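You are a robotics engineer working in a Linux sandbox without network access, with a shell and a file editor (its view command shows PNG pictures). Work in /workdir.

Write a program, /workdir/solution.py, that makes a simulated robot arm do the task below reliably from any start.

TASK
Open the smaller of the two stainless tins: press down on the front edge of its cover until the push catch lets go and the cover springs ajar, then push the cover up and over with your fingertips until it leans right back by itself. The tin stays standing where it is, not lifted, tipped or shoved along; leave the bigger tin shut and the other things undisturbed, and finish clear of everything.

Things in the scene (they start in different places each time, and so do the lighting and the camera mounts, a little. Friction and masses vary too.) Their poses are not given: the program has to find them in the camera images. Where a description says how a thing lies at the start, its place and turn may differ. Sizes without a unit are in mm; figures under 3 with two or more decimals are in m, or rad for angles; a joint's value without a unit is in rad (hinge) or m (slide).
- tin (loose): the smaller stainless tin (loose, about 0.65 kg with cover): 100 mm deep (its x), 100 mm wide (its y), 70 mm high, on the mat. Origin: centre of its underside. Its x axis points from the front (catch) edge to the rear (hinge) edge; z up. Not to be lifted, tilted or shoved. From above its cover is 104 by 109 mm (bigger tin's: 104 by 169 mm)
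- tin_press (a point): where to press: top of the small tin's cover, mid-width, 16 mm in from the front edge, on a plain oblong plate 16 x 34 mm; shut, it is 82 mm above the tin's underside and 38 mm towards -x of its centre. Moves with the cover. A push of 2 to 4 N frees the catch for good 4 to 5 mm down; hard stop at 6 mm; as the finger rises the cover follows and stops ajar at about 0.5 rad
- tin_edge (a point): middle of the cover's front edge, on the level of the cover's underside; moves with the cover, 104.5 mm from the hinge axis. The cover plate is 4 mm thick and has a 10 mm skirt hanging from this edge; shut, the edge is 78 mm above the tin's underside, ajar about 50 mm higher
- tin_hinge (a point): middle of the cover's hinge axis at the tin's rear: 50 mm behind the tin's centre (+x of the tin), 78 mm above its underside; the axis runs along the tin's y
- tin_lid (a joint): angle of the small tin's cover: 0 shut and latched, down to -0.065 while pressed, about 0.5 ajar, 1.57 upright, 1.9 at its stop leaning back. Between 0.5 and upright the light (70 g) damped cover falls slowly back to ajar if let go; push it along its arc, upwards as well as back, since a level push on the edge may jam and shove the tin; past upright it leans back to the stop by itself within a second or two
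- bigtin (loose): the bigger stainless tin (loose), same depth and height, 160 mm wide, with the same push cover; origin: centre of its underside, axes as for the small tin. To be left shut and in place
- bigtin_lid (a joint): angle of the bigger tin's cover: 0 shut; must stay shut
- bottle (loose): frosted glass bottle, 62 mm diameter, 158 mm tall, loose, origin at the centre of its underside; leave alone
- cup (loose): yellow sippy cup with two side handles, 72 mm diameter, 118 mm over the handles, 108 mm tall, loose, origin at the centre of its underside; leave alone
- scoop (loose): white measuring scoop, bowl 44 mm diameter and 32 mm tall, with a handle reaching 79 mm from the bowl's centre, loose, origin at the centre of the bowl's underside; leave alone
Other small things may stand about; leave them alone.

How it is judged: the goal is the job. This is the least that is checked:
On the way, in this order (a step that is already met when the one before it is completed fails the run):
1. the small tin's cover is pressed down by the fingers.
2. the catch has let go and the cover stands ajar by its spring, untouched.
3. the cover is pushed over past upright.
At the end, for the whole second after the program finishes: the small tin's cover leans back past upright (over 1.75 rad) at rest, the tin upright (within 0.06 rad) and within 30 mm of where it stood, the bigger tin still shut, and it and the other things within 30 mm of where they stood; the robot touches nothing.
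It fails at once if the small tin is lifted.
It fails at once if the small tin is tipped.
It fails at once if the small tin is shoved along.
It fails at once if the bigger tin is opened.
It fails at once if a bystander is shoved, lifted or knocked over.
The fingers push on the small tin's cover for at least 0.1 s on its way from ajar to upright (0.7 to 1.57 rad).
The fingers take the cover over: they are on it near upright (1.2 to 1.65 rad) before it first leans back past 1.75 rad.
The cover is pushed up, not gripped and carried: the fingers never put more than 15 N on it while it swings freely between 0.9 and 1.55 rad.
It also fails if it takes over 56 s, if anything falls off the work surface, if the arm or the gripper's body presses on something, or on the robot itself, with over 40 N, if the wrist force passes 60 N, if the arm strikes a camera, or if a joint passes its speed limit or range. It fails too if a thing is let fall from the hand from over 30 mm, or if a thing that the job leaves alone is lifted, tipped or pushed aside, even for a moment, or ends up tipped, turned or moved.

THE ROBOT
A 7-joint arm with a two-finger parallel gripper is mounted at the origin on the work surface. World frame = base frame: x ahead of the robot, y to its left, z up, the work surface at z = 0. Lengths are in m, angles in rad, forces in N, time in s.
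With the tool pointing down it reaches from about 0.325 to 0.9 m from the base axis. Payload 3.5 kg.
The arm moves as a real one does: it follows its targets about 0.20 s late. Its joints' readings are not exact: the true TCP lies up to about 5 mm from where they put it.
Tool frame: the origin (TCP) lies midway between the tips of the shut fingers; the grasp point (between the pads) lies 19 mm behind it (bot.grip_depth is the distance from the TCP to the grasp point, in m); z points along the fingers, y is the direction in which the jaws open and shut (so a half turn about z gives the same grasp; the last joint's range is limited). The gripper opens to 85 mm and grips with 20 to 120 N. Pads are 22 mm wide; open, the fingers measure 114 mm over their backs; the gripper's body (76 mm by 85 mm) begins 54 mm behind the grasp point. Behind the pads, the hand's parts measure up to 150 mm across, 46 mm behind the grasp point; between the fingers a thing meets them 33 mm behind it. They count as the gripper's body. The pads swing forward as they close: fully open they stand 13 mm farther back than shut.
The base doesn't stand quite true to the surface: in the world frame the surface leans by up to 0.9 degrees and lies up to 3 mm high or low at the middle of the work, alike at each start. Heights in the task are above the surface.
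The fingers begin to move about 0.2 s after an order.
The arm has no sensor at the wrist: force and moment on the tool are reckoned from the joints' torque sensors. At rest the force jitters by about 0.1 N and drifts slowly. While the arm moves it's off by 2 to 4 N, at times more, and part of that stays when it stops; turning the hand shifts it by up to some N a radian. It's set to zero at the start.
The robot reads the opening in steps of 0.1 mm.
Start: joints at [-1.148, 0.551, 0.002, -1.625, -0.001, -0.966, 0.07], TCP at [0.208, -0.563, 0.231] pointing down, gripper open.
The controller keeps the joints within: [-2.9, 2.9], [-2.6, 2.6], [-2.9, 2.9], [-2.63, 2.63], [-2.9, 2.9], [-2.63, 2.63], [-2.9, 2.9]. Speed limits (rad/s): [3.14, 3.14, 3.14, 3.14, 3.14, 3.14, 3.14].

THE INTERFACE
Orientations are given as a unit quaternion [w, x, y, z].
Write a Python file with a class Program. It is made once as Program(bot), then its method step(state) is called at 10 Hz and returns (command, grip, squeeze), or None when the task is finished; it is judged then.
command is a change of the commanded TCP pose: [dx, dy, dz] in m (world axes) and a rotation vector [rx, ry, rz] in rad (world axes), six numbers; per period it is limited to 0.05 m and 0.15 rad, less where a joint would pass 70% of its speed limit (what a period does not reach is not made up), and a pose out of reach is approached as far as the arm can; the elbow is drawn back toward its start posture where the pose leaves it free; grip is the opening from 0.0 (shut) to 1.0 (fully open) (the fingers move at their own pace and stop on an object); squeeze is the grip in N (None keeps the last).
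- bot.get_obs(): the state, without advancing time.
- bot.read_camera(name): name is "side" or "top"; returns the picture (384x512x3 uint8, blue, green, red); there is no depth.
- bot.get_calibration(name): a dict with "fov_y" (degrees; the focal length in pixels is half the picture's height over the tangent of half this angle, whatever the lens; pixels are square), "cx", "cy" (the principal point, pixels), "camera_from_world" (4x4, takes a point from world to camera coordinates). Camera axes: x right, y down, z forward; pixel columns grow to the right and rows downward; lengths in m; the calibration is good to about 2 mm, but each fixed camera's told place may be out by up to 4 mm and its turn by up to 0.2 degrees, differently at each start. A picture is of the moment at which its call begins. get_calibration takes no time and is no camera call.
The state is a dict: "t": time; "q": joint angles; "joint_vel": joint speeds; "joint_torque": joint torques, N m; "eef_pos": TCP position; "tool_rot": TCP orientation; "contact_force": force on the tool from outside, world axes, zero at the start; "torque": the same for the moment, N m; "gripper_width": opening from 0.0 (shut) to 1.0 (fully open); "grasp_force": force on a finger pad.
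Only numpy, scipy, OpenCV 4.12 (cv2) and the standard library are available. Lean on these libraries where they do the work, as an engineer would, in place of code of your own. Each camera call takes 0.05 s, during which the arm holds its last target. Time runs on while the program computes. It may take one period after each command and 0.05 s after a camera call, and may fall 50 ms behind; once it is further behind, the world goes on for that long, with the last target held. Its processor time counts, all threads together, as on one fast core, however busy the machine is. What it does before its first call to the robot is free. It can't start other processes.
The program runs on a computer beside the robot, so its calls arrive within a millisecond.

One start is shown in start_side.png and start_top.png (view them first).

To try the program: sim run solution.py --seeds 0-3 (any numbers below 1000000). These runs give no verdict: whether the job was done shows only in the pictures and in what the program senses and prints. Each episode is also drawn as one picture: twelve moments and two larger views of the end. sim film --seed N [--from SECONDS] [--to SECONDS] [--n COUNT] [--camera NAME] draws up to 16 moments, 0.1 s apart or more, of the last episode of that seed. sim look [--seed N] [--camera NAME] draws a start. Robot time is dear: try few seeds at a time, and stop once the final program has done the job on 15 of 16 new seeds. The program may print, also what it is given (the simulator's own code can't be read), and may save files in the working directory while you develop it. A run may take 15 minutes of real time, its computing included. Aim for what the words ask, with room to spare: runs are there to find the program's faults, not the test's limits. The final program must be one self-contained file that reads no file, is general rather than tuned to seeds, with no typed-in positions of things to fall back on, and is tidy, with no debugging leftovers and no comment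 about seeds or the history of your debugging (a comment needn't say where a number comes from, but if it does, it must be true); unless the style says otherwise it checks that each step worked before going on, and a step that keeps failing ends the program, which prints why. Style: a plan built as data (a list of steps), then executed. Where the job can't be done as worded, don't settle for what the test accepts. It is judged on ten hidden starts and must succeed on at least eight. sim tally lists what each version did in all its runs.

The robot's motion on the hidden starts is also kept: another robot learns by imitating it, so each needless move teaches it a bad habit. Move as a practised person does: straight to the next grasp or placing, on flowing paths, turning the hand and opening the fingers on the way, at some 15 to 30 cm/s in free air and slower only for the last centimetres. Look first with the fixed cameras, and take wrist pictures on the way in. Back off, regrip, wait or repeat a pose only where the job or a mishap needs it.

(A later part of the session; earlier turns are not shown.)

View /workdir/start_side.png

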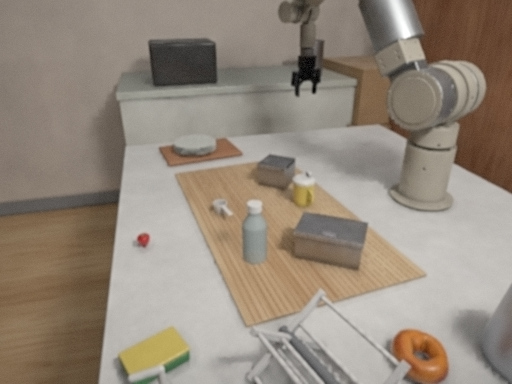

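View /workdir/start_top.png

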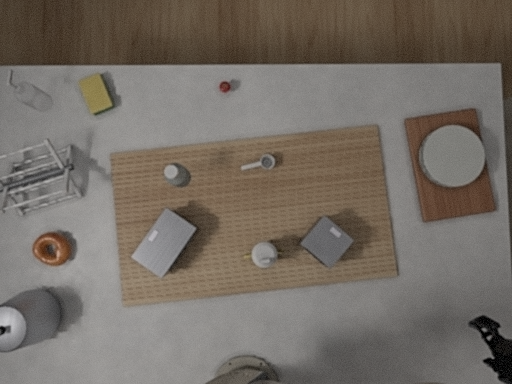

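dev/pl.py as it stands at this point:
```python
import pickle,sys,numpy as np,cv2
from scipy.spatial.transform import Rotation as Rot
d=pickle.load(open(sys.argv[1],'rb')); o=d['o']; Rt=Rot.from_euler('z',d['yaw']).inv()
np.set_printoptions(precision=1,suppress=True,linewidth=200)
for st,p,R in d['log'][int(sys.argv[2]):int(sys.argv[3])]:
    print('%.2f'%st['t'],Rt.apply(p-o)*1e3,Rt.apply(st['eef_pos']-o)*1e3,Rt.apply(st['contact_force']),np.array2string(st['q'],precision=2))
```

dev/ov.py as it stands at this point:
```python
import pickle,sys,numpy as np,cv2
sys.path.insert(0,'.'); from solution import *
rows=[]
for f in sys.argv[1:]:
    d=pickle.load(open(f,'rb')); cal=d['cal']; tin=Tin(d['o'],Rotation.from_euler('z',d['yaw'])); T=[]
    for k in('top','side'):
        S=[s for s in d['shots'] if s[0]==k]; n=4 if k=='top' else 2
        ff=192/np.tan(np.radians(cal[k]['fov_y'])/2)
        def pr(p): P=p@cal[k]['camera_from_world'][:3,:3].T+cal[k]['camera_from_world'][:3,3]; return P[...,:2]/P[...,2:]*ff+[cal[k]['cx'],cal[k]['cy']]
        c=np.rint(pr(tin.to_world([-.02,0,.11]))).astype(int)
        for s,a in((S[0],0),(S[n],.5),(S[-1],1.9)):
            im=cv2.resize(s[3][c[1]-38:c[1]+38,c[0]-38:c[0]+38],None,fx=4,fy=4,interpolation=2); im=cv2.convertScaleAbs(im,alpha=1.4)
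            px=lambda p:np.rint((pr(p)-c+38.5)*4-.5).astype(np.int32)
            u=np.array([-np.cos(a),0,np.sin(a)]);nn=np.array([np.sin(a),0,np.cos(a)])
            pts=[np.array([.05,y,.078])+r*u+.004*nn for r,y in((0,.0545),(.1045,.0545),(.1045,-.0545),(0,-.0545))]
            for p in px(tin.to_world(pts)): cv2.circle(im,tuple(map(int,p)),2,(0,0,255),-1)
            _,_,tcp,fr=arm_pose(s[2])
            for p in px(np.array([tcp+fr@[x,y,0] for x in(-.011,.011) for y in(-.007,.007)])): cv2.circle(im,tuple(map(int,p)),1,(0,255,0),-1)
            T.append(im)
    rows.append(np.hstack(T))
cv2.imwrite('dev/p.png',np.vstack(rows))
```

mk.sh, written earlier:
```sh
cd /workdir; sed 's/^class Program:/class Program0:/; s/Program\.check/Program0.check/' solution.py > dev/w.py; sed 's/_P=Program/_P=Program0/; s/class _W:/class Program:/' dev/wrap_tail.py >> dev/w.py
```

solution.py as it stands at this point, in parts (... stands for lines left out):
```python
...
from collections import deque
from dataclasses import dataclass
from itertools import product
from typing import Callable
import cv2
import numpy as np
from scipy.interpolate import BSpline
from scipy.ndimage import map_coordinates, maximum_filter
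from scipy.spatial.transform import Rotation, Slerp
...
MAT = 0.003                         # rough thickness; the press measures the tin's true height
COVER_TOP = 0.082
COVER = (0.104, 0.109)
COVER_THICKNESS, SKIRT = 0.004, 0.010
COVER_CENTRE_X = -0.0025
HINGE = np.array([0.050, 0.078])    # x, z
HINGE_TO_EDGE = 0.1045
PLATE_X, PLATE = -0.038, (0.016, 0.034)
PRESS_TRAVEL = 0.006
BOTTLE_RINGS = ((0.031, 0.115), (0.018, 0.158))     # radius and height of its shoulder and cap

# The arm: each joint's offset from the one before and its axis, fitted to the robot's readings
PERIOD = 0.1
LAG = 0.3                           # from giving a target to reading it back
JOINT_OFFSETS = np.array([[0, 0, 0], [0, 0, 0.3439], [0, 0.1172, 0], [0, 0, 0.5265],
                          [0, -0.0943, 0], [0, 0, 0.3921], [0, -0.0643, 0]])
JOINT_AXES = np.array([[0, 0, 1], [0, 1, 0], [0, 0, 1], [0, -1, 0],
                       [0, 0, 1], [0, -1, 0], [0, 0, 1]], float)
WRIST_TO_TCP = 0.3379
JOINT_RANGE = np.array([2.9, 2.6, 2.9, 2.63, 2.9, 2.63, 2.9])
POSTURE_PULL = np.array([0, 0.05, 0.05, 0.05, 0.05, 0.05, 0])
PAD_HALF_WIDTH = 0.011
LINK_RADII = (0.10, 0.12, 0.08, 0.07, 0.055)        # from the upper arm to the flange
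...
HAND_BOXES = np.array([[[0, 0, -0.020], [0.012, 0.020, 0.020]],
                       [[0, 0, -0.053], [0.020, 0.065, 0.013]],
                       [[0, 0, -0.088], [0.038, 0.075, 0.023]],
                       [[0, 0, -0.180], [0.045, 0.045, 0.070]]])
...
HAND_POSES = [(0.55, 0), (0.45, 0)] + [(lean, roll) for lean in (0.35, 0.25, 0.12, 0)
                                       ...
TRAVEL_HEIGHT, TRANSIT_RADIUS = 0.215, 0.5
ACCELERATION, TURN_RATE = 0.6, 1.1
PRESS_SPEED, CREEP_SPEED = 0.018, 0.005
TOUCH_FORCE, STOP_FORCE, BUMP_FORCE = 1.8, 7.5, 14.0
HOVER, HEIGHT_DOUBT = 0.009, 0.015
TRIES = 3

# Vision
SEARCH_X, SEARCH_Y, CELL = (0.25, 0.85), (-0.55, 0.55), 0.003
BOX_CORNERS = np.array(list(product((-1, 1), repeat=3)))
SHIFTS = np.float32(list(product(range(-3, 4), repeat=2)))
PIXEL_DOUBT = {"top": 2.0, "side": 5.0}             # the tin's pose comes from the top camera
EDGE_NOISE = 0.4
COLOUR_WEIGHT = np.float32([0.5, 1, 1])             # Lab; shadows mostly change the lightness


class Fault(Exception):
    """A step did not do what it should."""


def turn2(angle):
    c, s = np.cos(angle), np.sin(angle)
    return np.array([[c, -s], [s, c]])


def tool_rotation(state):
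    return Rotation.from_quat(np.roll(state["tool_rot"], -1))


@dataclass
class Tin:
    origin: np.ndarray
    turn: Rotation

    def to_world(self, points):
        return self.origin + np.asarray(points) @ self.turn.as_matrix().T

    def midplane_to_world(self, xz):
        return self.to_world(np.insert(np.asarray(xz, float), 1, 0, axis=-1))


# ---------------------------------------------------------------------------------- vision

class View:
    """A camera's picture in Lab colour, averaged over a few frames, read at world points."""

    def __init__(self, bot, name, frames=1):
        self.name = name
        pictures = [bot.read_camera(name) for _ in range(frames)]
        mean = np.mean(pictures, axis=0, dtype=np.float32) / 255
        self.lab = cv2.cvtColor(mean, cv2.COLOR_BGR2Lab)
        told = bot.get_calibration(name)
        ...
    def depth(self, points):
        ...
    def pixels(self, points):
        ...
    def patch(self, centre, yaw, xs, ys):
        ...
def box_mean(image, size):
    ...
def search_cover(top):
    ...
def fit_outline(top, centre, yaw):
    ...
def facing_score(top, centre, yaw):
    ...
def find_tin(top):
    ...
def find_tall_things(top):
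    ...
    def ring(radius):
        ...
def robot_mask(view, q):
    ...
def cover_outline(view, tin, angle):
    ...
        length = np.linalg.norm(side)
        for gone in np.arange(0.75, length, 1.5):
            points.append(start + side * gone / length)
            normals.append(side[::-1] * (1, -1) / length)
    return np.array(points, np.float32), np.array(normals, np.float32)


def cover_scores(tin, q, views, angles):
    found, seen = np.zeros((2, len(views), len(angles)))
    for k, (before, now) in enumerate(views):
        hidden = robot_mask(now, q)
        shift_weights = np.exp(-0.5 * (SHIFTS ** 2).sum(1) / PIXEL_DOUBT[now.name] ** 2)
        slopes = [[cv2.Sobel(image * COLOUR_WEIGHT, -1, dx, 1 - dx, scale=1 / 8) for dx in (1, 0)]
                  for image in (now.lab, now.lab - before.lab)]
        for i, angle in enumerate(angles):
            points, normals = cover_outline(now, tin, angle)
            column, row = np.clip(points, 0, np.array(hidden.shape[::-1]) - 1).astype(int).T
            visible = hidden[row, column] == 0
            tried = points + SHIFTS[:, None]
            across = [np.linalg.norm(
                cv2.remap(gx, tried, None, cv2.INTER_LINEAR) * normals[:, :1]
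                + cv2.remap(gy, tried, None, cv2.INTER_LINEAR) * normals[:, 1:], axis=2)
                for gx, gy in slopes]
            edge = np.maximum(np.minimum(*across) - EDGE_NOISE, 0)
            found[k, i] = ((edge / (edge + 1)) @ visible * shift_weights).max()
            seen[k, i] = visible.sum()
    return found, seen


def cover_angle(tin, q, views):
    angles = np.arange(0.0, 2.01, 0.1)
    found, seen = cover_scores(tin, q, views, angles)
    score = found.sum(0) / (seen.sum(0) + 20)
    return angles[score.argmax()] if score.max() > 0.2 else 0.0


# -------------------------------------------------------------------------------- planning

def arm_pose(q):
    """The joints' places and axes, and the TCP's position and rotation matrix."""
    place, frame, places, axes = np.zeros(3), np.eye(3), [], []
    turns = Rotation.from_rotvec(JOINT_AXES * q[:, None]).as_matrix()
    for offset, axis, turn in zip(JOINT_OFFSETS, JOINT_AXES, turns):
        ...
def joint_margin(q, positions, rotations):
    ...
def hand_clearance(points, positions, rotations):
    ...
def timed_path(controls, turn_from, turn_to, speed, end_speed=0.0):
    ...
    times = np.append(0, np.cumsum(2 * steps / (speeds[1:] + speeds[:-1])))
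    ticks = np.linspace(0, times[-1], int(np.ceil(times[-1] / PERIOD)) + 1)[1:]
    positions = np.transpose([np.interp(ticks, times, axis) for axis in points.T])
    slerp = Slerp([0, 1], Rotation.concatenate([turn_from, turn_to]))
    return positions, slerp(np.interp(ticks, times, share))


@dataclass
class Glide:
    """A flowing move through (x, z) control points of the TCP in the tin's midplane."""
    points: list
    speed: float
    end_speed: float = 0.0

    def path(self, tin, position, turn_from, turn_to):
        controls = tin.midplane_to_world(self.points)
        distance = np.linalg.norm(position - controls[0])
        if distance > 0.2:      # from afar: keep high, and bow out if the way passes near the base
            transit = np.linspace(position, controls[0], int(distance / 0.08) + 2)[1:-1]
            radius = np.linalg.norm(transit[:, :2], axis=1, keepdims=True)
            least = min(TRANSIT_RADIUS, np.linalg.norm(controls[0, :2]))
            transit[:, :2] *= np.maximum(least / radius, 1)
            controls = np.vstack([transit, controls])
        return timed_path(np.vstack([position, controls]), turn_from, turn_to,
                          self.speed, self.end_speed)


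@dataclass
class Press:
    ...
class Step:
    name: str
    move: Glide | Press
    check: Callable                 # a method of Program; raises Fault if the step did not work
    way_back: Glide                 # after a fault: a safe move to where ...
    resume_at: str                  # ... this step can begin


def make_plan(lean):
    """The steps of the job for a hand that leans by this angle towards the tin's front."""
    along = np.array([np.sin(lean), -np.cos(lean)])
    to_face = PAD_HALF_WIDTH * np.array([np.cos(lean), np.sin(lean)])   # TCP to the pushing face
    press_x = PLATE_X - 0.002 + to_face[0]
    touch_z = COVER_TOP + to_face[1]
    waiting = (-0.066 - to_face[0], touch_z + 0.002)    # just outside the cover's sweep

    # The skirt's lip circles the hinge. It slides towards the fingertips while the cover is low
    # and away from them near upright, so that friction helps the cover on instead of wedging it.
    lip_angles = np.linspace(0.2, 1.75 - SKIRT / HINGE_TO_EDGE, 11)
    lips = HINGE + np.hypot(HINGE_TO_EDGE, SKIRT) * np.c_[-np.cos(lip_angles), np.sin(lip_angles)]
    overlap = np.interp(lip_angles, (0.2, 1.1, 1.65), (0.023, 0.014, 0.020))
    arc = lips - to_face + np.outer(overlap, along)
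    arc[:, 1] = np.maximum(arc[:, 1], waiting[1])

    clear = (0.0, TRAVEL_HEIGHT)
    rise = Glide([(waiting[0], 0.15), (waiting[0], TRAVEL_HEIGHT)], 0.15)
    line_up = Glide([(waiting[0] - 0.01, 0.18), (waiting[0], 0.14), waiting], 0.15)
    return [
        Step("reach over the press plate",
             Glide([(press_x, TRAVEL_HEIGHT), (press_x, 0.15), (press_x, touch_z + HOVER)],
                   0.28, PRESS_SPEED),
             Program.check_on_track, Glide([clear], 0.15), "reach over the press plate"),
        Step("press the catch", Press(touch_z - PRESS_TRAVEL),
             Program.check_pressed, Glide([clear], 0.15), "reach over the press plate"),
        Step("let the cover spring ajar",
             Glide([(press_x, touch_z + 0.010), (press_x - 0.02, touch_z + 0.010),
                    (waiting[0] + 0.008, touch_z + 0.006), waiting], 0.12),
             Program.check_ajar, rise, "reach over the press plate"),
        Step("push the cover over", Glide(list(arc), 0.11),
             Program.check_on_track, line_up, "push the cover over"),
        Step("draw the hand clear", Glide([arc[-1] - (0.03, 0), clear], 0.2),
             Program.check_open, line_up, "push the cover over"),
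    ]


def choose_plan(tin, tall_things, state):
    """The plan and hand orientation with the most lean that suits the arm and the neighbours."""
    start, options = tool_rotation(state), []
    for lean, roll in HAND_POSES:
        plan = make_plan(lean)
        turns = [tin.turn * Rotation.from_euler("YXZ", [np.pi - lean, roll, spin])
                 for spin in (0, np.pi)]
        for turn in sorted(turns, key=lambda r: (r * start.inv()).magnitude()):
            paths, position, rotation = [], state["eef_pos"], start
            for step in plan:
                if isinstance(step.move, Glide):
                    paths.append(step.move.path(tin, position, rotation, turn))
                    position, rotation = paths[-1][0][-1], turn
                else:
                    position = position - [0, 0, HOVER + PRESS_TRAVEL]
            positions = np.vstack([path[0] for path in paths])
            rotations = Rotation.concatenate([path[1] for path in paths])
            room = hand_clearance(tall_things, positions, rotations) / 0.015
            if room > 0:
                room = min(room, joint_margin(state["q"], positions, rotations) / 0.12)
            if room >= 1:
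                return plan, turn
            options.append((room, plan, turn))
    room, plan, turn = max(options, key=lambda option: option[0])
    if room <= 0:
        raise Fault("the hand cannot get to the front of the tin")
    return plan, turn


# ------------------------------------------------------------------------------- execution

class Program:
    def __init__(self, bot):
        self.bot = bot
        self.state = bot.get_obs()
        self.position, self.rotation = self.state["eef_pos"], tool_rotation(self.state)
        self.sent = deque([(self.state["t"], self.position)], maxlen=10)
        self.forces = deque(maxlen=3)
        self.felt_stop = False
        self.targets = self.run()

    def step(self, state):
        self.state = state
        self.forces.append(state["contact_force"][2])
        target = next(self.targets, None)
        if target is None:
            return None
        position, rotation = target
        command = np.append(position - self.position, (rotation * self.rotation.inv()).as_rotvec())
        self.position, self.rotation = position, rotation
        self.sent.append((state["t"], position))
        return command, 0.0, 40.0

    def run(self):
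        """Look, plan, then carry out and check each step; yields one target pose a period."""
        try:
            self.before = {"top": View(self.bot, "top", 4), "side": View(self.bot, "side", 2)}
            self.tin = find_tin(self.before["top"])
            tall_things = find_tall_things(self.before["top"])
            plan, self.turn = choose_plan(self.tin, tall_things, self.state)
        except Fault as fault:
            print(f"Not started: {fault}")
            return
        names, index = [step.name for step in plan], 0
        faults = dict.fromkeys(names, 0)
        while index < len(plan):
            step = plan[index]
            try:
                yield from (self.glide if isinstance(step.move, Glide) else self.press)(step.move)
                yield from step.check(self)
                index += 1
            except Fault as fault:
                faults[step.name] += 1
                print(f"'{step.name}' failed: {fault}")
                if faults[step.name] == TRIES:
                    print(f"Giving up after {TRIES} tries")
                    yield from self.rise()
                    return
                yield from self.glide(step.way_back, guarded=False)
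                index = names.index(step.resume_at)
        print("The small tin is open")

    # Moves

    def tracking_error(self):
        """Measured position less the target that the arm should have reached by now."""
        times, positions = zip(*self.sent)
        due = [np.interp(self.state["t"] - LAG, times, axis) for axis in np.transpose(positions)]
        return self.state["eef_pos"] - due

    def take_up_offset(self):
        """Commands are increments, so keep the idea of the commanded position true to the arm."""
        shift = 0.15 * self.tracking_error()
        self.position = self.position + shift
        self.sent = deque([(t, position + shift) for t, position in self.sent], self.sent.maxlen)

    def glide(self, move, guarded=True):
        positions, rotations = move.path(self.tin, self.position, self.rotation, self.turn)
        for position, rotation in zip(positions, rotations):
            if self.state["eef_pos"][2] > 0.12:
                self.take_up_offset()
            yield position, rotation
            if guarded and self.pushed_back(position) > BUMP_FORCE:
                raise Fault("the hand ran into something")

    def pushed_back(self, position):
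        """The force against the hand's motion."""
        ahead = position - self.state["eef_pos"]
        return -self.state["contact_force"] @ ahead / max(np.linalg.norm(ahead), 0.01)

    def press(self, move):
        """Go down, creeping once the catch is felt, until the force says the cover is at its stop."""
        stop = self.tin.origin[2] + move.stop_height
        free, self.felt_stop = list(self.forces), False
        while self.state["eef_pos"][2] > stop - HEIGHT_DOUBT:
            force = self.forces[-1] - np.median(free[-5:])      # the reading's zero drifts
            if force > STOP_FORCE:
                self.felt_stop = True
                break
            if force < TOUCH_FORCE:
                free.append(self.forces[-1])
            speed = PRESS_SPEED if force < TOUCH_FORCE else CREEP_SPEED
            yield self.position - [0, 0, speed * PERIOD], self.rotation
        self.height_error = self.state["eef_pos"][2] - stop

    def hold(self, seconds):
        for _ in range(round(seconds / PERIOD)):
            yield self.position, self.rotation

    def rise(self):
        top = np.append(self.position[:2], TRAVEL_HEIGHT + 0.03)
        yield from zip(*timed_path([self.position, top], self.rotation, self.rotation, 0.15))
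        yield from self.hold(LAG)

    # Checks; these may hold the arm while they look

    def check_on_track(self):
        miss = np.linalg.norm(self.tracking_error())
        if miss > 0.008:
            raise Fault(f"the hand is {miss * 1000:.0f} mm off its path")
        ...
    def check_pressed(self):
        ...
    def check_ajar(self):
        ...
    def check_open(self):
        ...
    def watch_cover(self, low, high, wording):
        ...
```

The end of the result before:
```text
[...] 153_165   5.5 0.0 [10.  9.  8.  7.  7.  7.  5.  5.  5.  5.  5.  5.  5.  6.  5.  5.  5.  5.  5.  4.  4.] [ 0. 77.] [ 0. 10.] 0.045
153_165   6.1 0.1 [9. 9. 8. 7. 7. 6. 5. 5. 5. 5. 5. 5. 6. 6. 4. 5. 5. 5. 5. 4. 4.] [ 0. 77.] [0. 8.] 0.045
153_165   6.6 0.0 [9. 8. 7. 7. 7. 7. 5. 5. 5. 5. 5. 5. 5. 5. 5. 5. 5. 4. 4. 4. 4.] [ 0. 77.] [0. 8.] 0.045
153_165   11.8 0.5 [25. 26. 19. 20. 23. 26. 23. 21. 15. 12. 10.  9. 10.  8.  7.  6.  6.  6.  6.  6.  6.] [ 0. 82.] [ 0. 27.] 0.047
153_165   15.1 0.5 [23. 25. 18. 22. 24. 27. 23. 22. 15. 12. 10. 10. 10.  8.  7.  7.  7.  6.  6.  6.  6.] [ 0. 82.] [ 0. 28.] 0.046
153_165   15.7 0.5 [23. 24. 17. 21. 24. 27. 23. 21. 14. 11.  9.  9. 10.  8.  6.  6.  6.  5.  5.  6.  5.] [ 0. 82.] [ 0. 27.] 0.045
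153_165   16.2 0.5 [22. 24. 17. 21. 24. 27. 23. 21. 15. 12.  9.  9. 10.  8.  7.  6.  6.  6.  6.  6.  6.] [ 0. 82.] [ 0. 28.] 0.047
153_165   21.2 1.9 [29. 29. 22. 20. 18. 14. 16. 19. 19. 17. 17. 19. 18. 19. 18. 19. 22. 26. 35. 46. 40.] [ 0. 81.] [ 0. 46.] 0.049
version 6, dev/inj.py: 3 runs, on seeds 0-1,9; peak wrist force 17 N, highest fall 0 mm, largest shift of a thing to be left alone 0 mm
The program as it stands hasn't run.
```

```bash
cd /workdir; cat > dev/df2.py <<'E'
import pickle,sys,numpy as np,cv2,glob
sys.path.insert(0,'.'); from solution import *
rows=[]
for f in sys.argv[1:]:
    d=pickle.load(open(f,'rb')); cal=d['cal']; o=d['o']; T=[]
    for k in('side','top'):
        S=[s[3].astype(np.float32) for s in d['shots'] if s[0]==k]; n=4 if k=='top' else 2
        ref=np.mean(S[:n],0)
        ff=192/np.tan(np.radians(cal[k]['fov_y'])/2); P=cal[k]['camera_from_world']@np.r_[o+[0,0,.09],1]; u,v=P[:2]/P[2]*ff+[cal[k]['cx'],cal[k]['cy']]
        cr=lambda im:cv2.resize(cv2.getRectSubPix(im.clip(0,255).astype(np.uint8),(76,76),(u,v)),None,fx=3,fy=3,interpolation=2)
        T+=[cr(ref),cr(S[n]),cr(128+3*(S[n]-ref)),cr(S[n+3]),cr(128+3*(S[n+3]-ref))] if k=='side' else [cr(128+3*(S[n]-ref)),cr(128+3*(S[n+3]-ref))]
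    rows.append(np.hstack(T))
cv2.imwrite('dev/p.png',np.vstack(rows))
E
python3 dev/df2.py data/r_-146_150.pk data/r_153_165.pk data/r_-302_107.pk
```

View /workdir/dev/p.png

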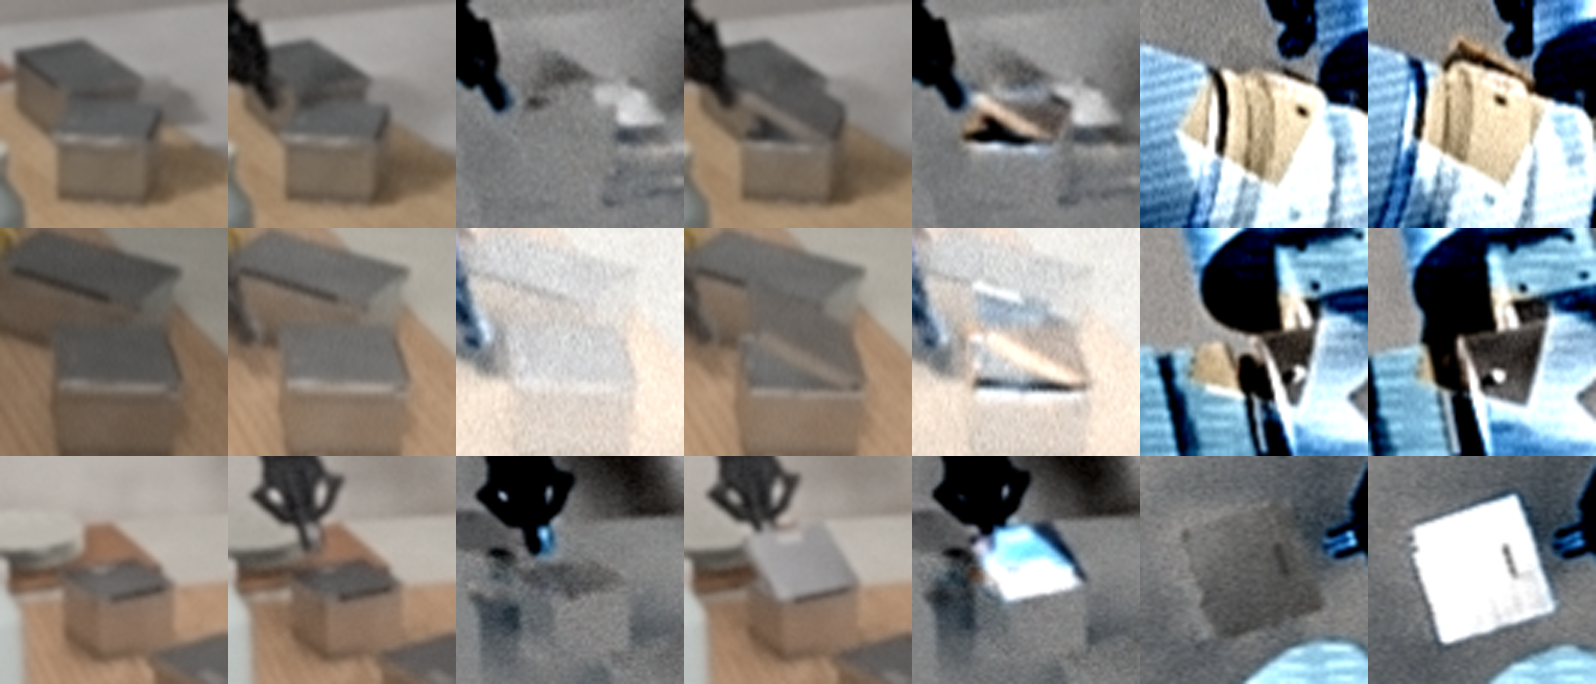

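```bash
cd /workdir; cat > dev/ang2.py <<'E'
import pickle,sys,glob,time; sys.path.insert(0,'.')
from solution import *
cv2.setNumThreads(1); np.set_printoptions(precision=2,suppress=True,linewidth=200)
class B:
    def __init__(s,fr,c): s.fr=list(fr); s.c=c
    def read_camera(s,n): return s.fr.pop(0)
    def get_calibration(s,n): return s.c
A=np.arange(0.3,2.01,.1)
for f in sorted(glob.glob('data/r_*.pk')):
    d=pickle.load(open(f,'rb')); tin=Tin(d['o'],Rotation.from_euler('z',d['yaw']))
    S={k:[s for s in d['shots'] if s[0]==k] for k in('top','side')}; N=dict(top=4,side=2)
    bef={k:View(B([s[3] for s in S[k][:N[k]]],d['cal'][k]),k,N[k]) for k in S}
    for a,b in zip(S['top'][4:],S['side'][2:]):
        V=[(bef[k],View(B([s[3]],d['cal'][k]),k)) for k,s in(('top',a),('side',b))]
        fo,se=cover_scores(tin,a[2],V,A); sc=fo.sum(0)/(se.sum(0)+20); out=[]
        for be,now in V:
            m=np.zeros(now.lab.shape[:2],np.uint8)
            cv2.fillConvexPoly(m,cv2.convexHull(np.vstack([cover_outline(now,tin,x)[0] for x in(0,.5)]).astype(np.int32)),1)
            m=cv2.dilate(m,np.ones((5,5)))>0; tot=m.sum(); m&=robot_mask(now,a[2])==0
            g=[np.concatenate([cv2.Sobel(cv2.GaussianBlur(v.lab,(0,0),.8)*COLOUR_WEIGHT,-1,dx,1-dx)[m].ravel() for dx in(0,1)]) for v in(be,now)]
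            out+=[m.sum()/tot,g[0]@g[1]/(np.linalg.norm(g[0])*np.linalg.norm(g[1])+1e-9)]
        print(f[7:-3].ljust(9),'%4.1f'%a[1],'%.1f %.2f'%(A[sc.argmax()],sc.max()),np.array(out))
E
python3 dev/ang2.py
```

```text
-107_179   6.1 0.5 0.31 [0.   0.   0.85 0.42]
-107_179   9.5 1.9 0.53 [0.   0.   1.   0.48]
-146_150   4.5 0.6 0.10 [0.   0.   0.96 0.93]
-146_150   5.0 0.6 0.09 [0.   0.   0.96 0.93]
-146_150   5.6 0.6 0.10 [0.   0.   0.96 0.93]
-146_150  10.7 0.7 0.26 [0.   0.   0.96 0.37]
-146_150  11.2 0.7 0.26 [0.   0.   0.96 0.37]
-146_150  11.8 0.7 0.26 [0.   0.   0.96 0.37]
-146_150  16.7 0.7 0.25 [0.   0.   0.96 0.37]
-146_150  17.3 0.7 0.26 [0.   0.   0.96 0.36]
-146_150  17.8 0.7 0.25 [0.   0.   0.96 0.36]
-302_107   4.3 0.3 0.14 [0.89 0.99 0.75 0.98]
-302_107   4.9 0.7 0.16 [0.9  0.99 0.75 0.97]
-302_107   5.5 0.7 0.14 [0.92 0.99 0.75 0.97]
-302_107  10.4 0.6 0.66 [0.94 0.76 0.77 0.41]
-302_107  13.8 0.5 0.59 [0.75 0.8  1.   0.4 ]
-302_107  14.4 0.5 0.59 [0.75 0.8  1.   0.4 ]
-302_107  14.9 0.5 0.59 [0.75 0.8  1.   0.4 ]
-302_107  19.9 1.9 0.57 [0.73 0.11 1.   0.5 ]
-326_209   5.8 0.4 0.45 [0.44 0.56 0.56 0.8 ]
-326_209   9.2 1.9 0.58 [0.1  0.31 1.   0.58]
-392_353   5.0 0.5 0.47 [0.98 0.56 0.96 0.28]
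-392_353   8.3 1.9 0.52 [0.5  0.38 1.   0.4 ]
153_165    5.5 0.4 0.07 [0.   0.   0.97 0.98]
153_165    6.1 0.3 0.07 [0.   0.   0.97 0.98]
153_165    6.6 0.4 0.07 [0.   0.   0.97 0.98]
153_165   11.8 0.5 0.26 [0.   0.   0.97 0.5 ]
153_165   15.1 0.5 0.27 [0.   0.   1.   0.51]
153_165   15.7 0.5 0.27 [0.   0.   1.   0.51]
153_165   16.2 0.5 0.27 [0.   0.   1.   0.52]
153_165   21.2 1.9 0.46 [0.   0.   1.   0.52]
186_162    7.2 0.4 0.49 [0.   0.   0.99 0.33]
186_162   10.6 1.9 0.55 [0.   0.   1.   0.46]
21_108     6.4 0.4 0.57 [0.95 0.72 0.78 0.52]
21_108     9.6 1.9 0.55 [0.27 0.2  1.   0.3 ]
297_111    7.5 0.5 0.57 [0.66 0.47 0.9  0.39]
297_111   10.8 1.9 0.39 [0.   0.   1.   0.24]
58_48      6.5 0.4 0.56 [0.97 0.64 0.84 0.46]
58_48      9.9 1.9 0.49 [0.22 0.29 1.   0.24]
98_233     7.0 0.3 0.51 [0.98 0.81 0.12 0.94]
98_233    10.2 1.9 0.52 [0.56 0.31 1.   0.49]
```

```bash
cd /workdir; python3 - <<'E'
s=open('solution.py').read()
a=s.index('def cover_scores'); b=s.index('# -------------------------------------------------------------------------------- planning')
s=s[:a]+'''def colour_slopes(lab):
    return [cv2.Sobel(lab * COLOUR_WEIGHT, -1, dx, 1 - dx, scale=1 / 8) for dx in (1, 0)]


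def cover_still_shut(tin, looks):
    """Whether the cover looks as it did at the start to each camera that can see enough of it."""
    likeness = []
    for before, now, hidden in looks:
        outlines = np.vstack([cover_outline(now, tin, angle)[0] for angle in (0, AJAR)])
        area = cv2.fillConvexPoly(np.zeros_like(hidden), cv2.convexHull(np.int32(outlines)), 1)
        area = cv2.dilate(area, np.ones((5, 5)))
        visible = area > hidden
        if visible.sum() > 0.25 * area.sum():
            old, new = (np.array(colour_slopes(cv2.GaussianBlur(view.lab, (0, 0), 0.8)))[:, visible]
                        for view in (before, now))
            likeness.append((old * new).sum() / np.linalg.norm(old) / np.linalg.norm(new))
    return bool(likeness) and min(likeness) > SAME_PICTURE


def cover_angle(tin, looks):
    """The angle of the unlatched cover: the one whose outline lies on the most new edges."""
    angles = np.linspace(0.3, 2.0, 18)
    found, seen = np.zeros((2, len(angles)))
    for before, now, hidden in looks:
        slopes = [colour_slopes(now.lab), colour_slopes(now.lab - before.lab)]
        shift_weights = np.exp(-0.5 * (SHIFTS ** 2).sum(1) / PIXEL_DOUBT[now.name] ** 2)
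        for i, angle in enumerate(angles):
            points, normals = cover_outline(now, tin, angle)
            visible = map_coordinates(hidden, points.T[::-1], order=0, cval=1) == 0
            tried = points + SHIFTS[:, None]
            across = [np.linalg.norm(
                cv2.remap(gx, tried, None, cv2.INTER_LINEAR) * normals[:, :1]
                + cv2.remap(gy, tried, None, cv2.INTER_LINEAR) * normals[:, 1:], axis=2)
                for gx, gy in slopes]
            edge = np.maximum(np.minimum(*across) - EDGE_NOISE, 0)
            found[i] += ((edge / (edge + 1)) @ visible * shift_weights).max()
            seen[i] += visible.sum()
    return angles[np.argmax(found / (seen + 20))]


'''+s[b:]
s=s.replace("EDGE_NOISE = 0.4\n","EDGE_NOISE = 0.4\nSAME_PICTURE = 0.88                                 # correlation of the colour slopes\n")
s=s.replace("PRESS_TRAVEL = 0.006\n","PRESS_TRAVEL = 0.006\nAJAR, LEANING_BACK = 0.5, 1.75\n")
s=s.replace('''    """A step did not do what it should."""
''','''    """A step did not do what it should."""


class StillShut(Fault):
    """The catch has not let go, so the job must begin again."""
''')
a=s.index('@dataclass\nclass Step'); b=s.index('def make_plan')
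s=s[:a]+'''@dataclass
class Retry:
    """After a fault: a safe move to where the named step can begin."""
    way_back: Glide
    resume_at: str


@dataclass
class Step:
    name: str
    move: Glide | Press
    check: Callable                 # a method of Program that returns a Fault or None
    retry: Retry
    settle: float = 0.0             # time for the arm and the cover to come to rest before a check


'''+s[b:]
a=s.index('    clear = (0.0, TRAVEL_HEIGHT)'); b=s.index('def choose_plan')
s=s[:a]+'''    reach = [(press_x, TRAVEL_HEIGHT), (press_x, 0.15), (press_x, touch_z + HOVER)]
    slip_off = [(press_x, touch_z + 0.010), (press_x - 0.02, touch_z + 0.010),
                (waiting[0] + 0.008, touch_z + 0.006), waiting]
    withdraw = [arc[-1] - (0.03, 0), (0.0, TRAVEL_HEIGHT)]
    press_again = Retry(Glide([(waiting[0], TRAVEL_HEIGHT)], 0.15), "reach the press plate")
    push_again = Retry(Glide([(waiting[0] - 0.01, 0.18), (waiting[0], 0.14), waiting], 0.15),
                       "push the cover over")
    return [
        Step("reach the press plate", Glide(reach, 0.28, PRESS_SPEED),
             Program.check_on_track, press_again),
        Step("press the catch", Press(touch_z - PRESS_TRAVEL),
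             Program.check_pressed, press_again),
        Step("let the cover spring ajar", Glide(slip_off, 0.12),
             Program.check_ajar, press_again, settle=0.4),
        Step("push the cover over", Glide(list(arc), 0.11),
             Program.check_on_track, push_again),
        Step("draw the hand clear", Glide(withdraw, 0.2),
             Program.check_open, push_again, settle=0.4),
    ]


'''+s[b:]
s=s.replace("-0.066 - to_face[0]","-0.068 - to_face[0]").replace("np.linspace(0.2, 1.75 -","np.linspace(0.2, LEANING_BACK -")
s=s.replace("yield from step.check(self)","yield from self.verify(step)")
s=s.replace('''                yield from self.glide(step.way_back, guarded=False)
                index = names.index(step.resume_at)
''','''                retry = plan[0].retry if isinstance(fault, StillShut) else step.retry
                yield from self.glide(retry.way_back, guarded=False)
                index = names.index(retry.resume_at)
''')
s=s.replace("        self.felt_stop = False\n        self.targets","        self.before = self.tin = self.turn = None\n        self.targets")
s=s.replace('''        """Go down, creeping once the catch is felt, until the force says the cover is at its stop."""''','''        """Go down, creeping once the catch is felt, until the cover meets its hard stop."""''')
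s=s.replace("free, self.felt_stop = list(self.forces), False","free = list(self.forces)")
s=s.replace('''                self.felt_stop = True
                break
''','''                self.height_error = self.state["eef_pos"][2] - stop
                return
''')
s=s.replace('''self.rotation
        self.height_error = self.state["eef_pos"][2] - stop
''','''self.rotation
        raise Fault("no hard stop was felt under the fingers")
''')
s=s.replace("self.before = self.tin = self.turn = None","self.before = self.tin = self.turn = self.height_error = None")
a=s.index("    # Checks; these")
s=s[:a]+'''    # Checks

    def verify(self, step):
        """Run the step's check; a cover that may still be on its way gets further looks."""
        for _ in range(TRIES if step.settle else 1):
            yield from self.hold(step.settle)
            fault = step.check(self)
            if fault is None:
                return
        raise fault

    def look(self):
        """For each camera: its view at the start, its view now, and what the robot hides."""
        views = [View(self.bot, name) for name in self.before]
        return [(self.before[now.name], now, robot_mask(now, self.state["q"])) for now in views]

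    def check_on_track(self):
        miss = np.linalg.norm(self.tracking_error())
        if miss > 0.008:
            return Fault(f"the hand is {miss * 1000:.0f} mm off its path")
        return None

    def check_pressed(self):
        """Accept a hard stop near the expected height, and take the tin's true height from it."""
        if self.height_error > HEIGHT_DOUBT:
            return Fault("the fingers met something above the cover")
        self.tin.origin[2] += self.height_error
        return None

    def check_ajar(self):
        if cover_still_shut(self.tin, self.look()):
            return StillShut("the cover has not sprung up")
        return None

    def check_open(self):
        looks = self.look()
        if cover_still_shut(self.tin, looks):
            return StillShut("the cover is shut")
        angle = cover_angle(self.tin, looks)
        if angle < LEANING_BACK:
            return Fault(f"the cover is seen at {angle:.1f} rad, not leaning back")
        return None
'''
open('solution.py','w').write(s)
s=open('dev/wrap_tail.py').read()
open('dev/wrap_tail.py','w').write(s)
E
sh dev/mk.sh; python3 - <<'E'
s=open('/workdir/dev/inj.py').read(); t=s[s.index('_press,_glide='):]
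open('/workdir/dev/inj.py','w').write(open('/workdir/dev/w.py').read()+'\n'+t)
E
sim run dev/inj.py --seeds 1 | grep -v drawn; sim run dev/w.py --seeds 116,155,183,110 | grep -v drawn; sim tally | tail -3; ls -t pics | head -5
```

```text
seed 1: ran (21.27 s, 0.47 s of it while the program computed)
  peaks (forces smoothed over 0.04 s; joint_speed as a share of its limit): {'wrist_N': 10.57, 'joint_speed': 0.15}
  printed:
    'let the cover spring ajar' failed: the cover has not sprung up
    angle 0.5
    angle 0.5
    angle 0.5
    'draw the hand clear' failed: the cover is seen at 0.5 rad, not leaning back
    angle 1.9
    The small tin is open
    -146_150 tin [ 0.4675 -0.1457  0.0052] lean 0.55 t0 0.62
1 run
seed 116: ran (22.12 s, 0.32 s of it while the program computed)
  peaks (forces smoothed over 0.04 s; joint_speed as a share of its limit): {'wrist_N': 16.04, 'joint_speed': 0.44}
  printed:
    'let the cover spring ajar' failed: the cover has not sprung up
    'let the cover spring ajar' failed: the cover has not sprung up
    'let the cover spring ajar' failed: the cover has not sprung up
    Giving up after 3 tries
    -296_226 tin [ 0.622  -0.2964  0.0082] lean 0.49 t0 0.72
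seed 155: ran (11.22 s, 0.42 s of it while the program computed)
  peaks (forces smoothed over 0.04 s; joint_speed as a share of its limit): {'wrist_N': 14.12, 'joint_speed': 0.43}
  printed:
    angle 1.9
    The small tin is open
    43_6 tin [0.4903 0.0433 0.0049] lean 0.49 t0 0.71
seed 183: ran (12.17 s, 0.38 s of it while the program computed)
  peaks (forces smoothed over 0.04 s; joint_speed as a share of its limit): {'wrist_N': 13.83, 'joint_speed': 0.44}
  printed:
    angle 1.9
    The small tin is open
    286_23 tin [0.3795 0.2856 0.0027] lean 0.35 t0 0.68
seed 110: ran (11.12 s, 0.42 s of it while the program computed)
  peaks (forces smoothed over 0.04 s; joint_speed as a share of its limit): {'wrist_N': 14.39, 'joint_speed': 0.16}
  printed:
    angle 1.9
    The small tin is open
    15_83 tin [0.5837 0.0152 0.0064] lean 0.49 t0 0.72
4 run
version 7, dev/inj.py: 1 runs, on seeds 1; peak wrist force 11 N, highest fall 0 mm, largest shift of a thing to be left alone 2 mm
version 8, dev/w.py: 4 runs, on seeds 110,116,155,183; peak wrist force 16 N, highest fall 0 mm, largest shift of a thing to be left alone 1 mm
The program as it stands hasn't run.
film_33_183.png
film_33_155.png
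film_33_116.png
film_33_110.png
film_29_1.png
```

View /workdir/pics/film_33_116.png

```bash
cd /workdir; python3 dev/pl.py data/r_-296_226.pk 22 62; python3 dev/df2.py data/r_-296_226.pk; cp dev/p.png dev/t.png; python3 dev/ov.py data/r_-296_226.pk data/r_43_6.pk data/r_286_23.pk data/r_15_83.pk
```

View /workdir/dev/t.png

View /workdir/dev/p.png

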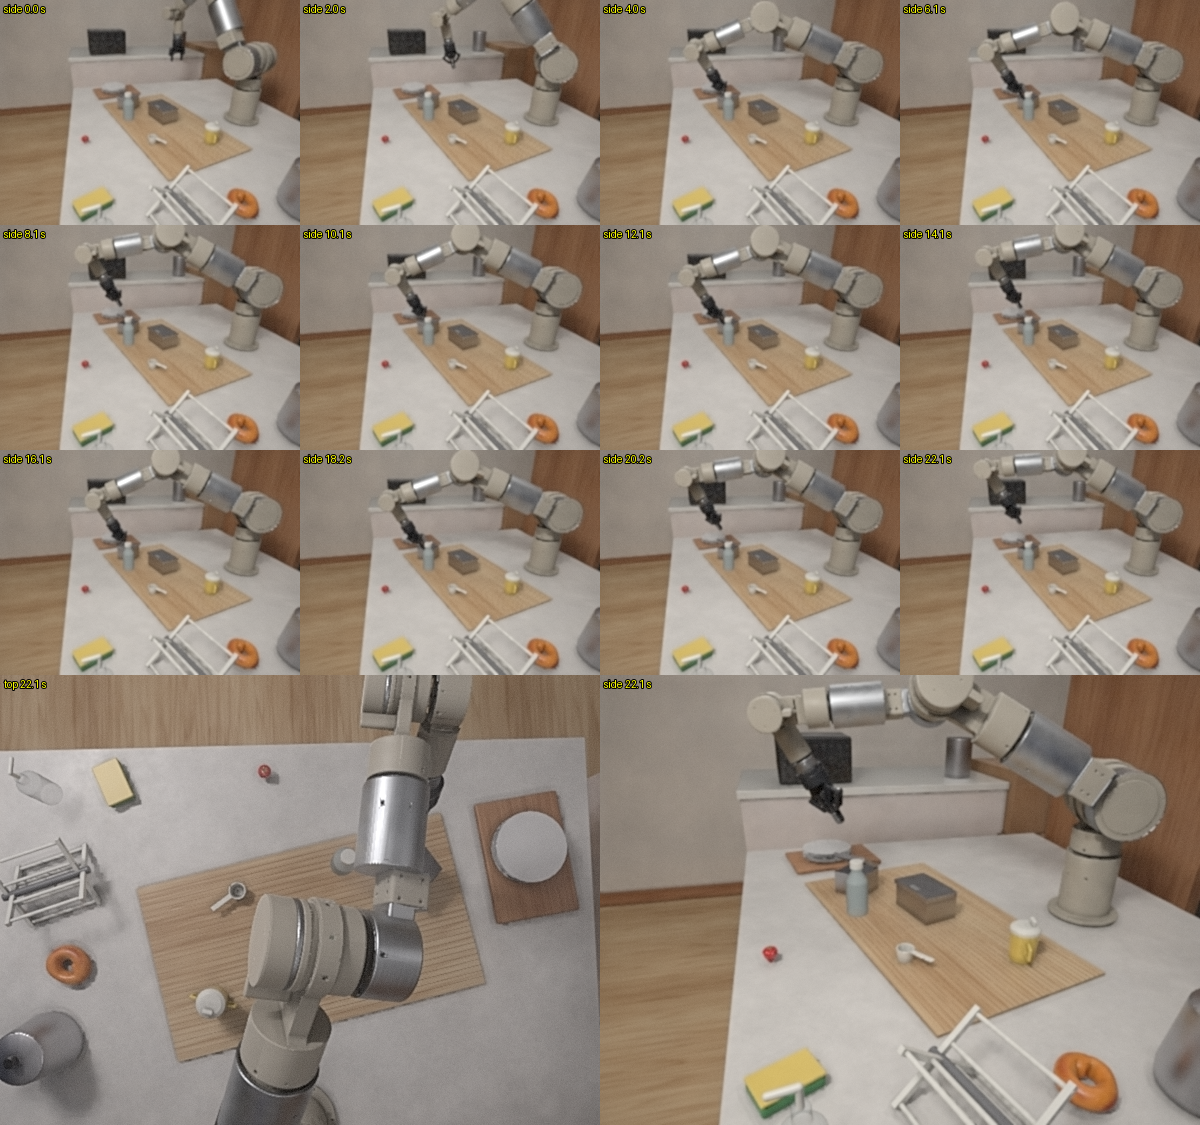

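```text
2.82 [-25.9  -0.8 172.6] [  5.8  -7.1 200.3] [3.4 0.7 0.7] [-0.28  1.03 -0.08 -0.86 -0.1  -1.7   2.01]
2.92 [-28.5  -0.3 152.2] [-11.6  -4.4 185. ] [2.7 2.8 3.2] [-0.28  1.07 -0.06 -0.81 -0.1  -1.73  2.06]
3.02 [-29.3  -0.1 134.6] [-20.2  -3.8 166.7] [1.7 1.9 0. ] [-0.27  1.1  -0.04 -0.79 -0.11 -1.73  2.09]
3.12 [-29.6  -0.  119.8] [-24.   -3.2 150.5] [3.2 0.6 1.4] [-0.28  1.12 -0.03 -0.78 -0.11 -1.72  2.11]
3.22 [-29.6  -0.  107.9] [-27.   -1.4 137.5] [1.6 1.  1.5] [-0.28  1.14 -0.02 -0.78 -0.12 -1.7   2.13]
3.32 [-29.7  -0.   99. ] [-27.7  -0.2 125.2] [1.2 0.9 1.2] [-0.28  1.15 -0.01 -0.79 -0.13 -1.69  2.13]
3.42 [-29.7  -0.   93. ] [-27.9   0.1 113.7] [3.5 1.5 0.7] [-0.28  1.16 -0.   -0.79 -0.13 -1.67  2.14]
3.52 [-29.7  -0.   89.6] [-28.1   0.2 104.6] [1.9 2.2 1.5] [-0.29  1.16  0.01 -0.8  -0.14 -1.66  2.15]
3.62 [-29.7  -0.   87.8] [-28.4   0.3  98.2] [ 1.1  1.2 -0.1] [-0.29  1.17  0.01 -0.8  -0.15 -1.65  2.15]
3.72 [-29.7  -0.   86. ] [-28.6   0.4  94.3] [-0.1  1.6  1.2] [-0.29  1.17  0.02 -0.81 -0.15 -1.65  2.16]
3.82 [-29.7  -0.   84.2] [-28.7   0.5  91.9] [0.3 2.3 1.4] [-0.29  1.17  0.03 -0.81 -0.16 -1.64  2.16]
3.92 [-29.7  -0.   82.4] [-28.8   0.6  89.8] [1.  2.5 1.6] [-0.3   1.17  0.04 -0.81 -0.16 -1.64  2.16]
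4.02 [-29.7  -0.   80.6] [-28.8   0.5  87.7] [0.8 1.6 1.8] [-0.3   1.17  0.04 -0.82 -0.17 -1.64  2.17]
4.12 [-29.7  -0.   78.8] [-28.8   0.4  85.7] [0.8 1.4 1.6] [-0.3   1.17  0.05 -0.82 -0.17 -1.63  2.17]
4.22 [-29.7  -0.   77. ] [-28.7   0.4  84.3] [0.4 1.5 4.4] [-0.3   1.17  0.05 -0.82 -0.18 -1.63  2.17]
4.32 [-29.7  -0.   76.5] [-28.8   0.5  83. ] [0.4 1.7 5.3] [-0.3   1.17  0.06 -0.83 -0.18 -1.63  2.17]
4.42 [-29.7  -0.   76. ] [-28.8   0.5  81.1] [0.9 2.2 5.2] [-0.31  1.17  0.06 -0.83 -0.19 -1.63  2.18]
4.52 [-29.7  -0.   75.5] [-28.8   0.4  80.1] [-0.4  2.9  7.2] [-0.31  1.17  0.07 -0.83 -0.19 -1.63  2.18]
4.62 [-29.7  -0.   75. ] [-28.7   0.5  79.8] [-1.3  2.9 10.7] [-0.31  1.17  0.07 -0.83 -0.19 -1.63  2.18]
4.72 [-29.7   0.   77.5] [-28.7   0.5  79.6] [-1.7  3.  12.6] [-0.31  1.17  0.08 -0.83 -0.2  -1.63  2.18]
4.82 [-30.8  -0.   85.1] [-28.8   0.5  79.9] [-0.3  3.   9.1] [-0.31  1.17  0.08 -0.83 -0.2  -1.63  2.19]
4.92 [-37.1  -0.   93.7] [-29.1   0.   81.6] [1.3 3.7 1. ] [-0.31  1.17  0.09 -0.84 -0.2  -1.63  2.19]
5.02 [-47.9   0.   95. ] [-31.5  -0.4  88.3] [ 3.   2.4 -0.3] [-0.31  1.16  0.1  -0.83 -0.21 -1.65  2.19]
5.12 [-58.8   0.   93.6] [-38.3   1.5  95.3] [3.9 1.2 1. ] [-0.31  1.16  0.11 -0.81 -0.21 -1.66  2.2 ]
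5.22 [-67.5   0.   91.8] [-49.    1.5  97.6] [4.2 2.1 0.1] [-0.3   1.17  0.12 -0.79 -0.22 -1.68  2.21]
5.32 [-73.6   0.   89.8] [-59.4   0.3  95.6] [4.6 2.1 1. ] [-0.29  1.18  0.13 -0.76 -0.22 -1.7   2.22]
5.42 [-77.2  -0.   88.4] [-67.   -0.2  93.3] [4.3 2.5 1.8] [-0.29  1.19  0.14 -0.74 -0.23 -1.71  2.23]
5.52 [-78.3   0.   87.8] [-72.2  -0.2  91.7] [4.  2.5 1.5] [-0.29  1.19  0.15 -0.73 -0.23 -1.72  2.24]
5.62 [-78.3   0.   87.8] [-75.2  -0.   91.1] [4.4 2.3 1.4] [-0.28  1.2   0.16 -0.72 -0.24 -1.72  2.24]
5.72 [-78.3   0.   87.8] [-76.3   0.2  91.1] [4.3 2.3 0.3] [-0.28  1.2   0.16 -0.72 -0.24 -1.73  2.24]
5.82 [-78.3   0.   87.8] [-77.3   0.1  91.2] [ 4.3  2.2 -0.1] [-0.28  1.2   0.17 -0.72 -0.25 -1.73  2.25]
5.92 [-78.3   0.   87.8] [-78.1  -0.1  90.7] [ 4.8  2.6 -0.1] [-0.28  1.2   0.17 -0.72 -0.25 -1.73  2.25]
6.12 [-78.3   0.   87.8] [-77.5   0.4  90.9] [ 4.9  2.1 -0.6] [-0.29  1.2   0.17 -0.72 -0.25 -1.73  2.25]
6.22 [-78.3   0.   87.8] [-77.5   0.3  90.9] [ 4.2  2.  -0.8] [-0.29  1.2   0.18 -0.72 -0.25 -1.73  2.25]
6.32 [-78.3   0.   87.8] [-77.5   0.3  91. ] [ 4.2  2.  -0.9] [-0.29  1.2   0.18 -0.72 -0.25 -1.73  2.25]
6.42 [-78.3   0.   87.8] [-77.5   0.3  91. ] [ 3.9  1.9 -0.7] [-0.29  1.2   0.18 -0.72 -0.26 -1.73  2.25]
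6.62 [-78.3   0.   87.8] [-77.4   0.3  91.1] [ 3.7  2.3 -0.8] [-0.29  1.19  0.19 -0.73 -0.26 -1.73  2.25]
6.72 [-78.3   0.   87.8] [-77.5   0.3  91. ] [ 3.7  2.4 -0.9] [-0.29  1.19  0.19 -0.73 -0.26 -1.73  2.25]
6.82 [-78.3   0.   87.8] [-77.5   0.2  91. ] [ 3.6  2.4 -1. ] [-0.29  1.19  0.19 -0.73 -0.26 -1.73  2.26]
6.92 [-78.3   0.   87.8] [-77.5   0.3  91. ] [ 3.6  2.2 -1. ] [-0.29  1.19  0.19 -0.73 -0.26 -1.73  2.26]
```

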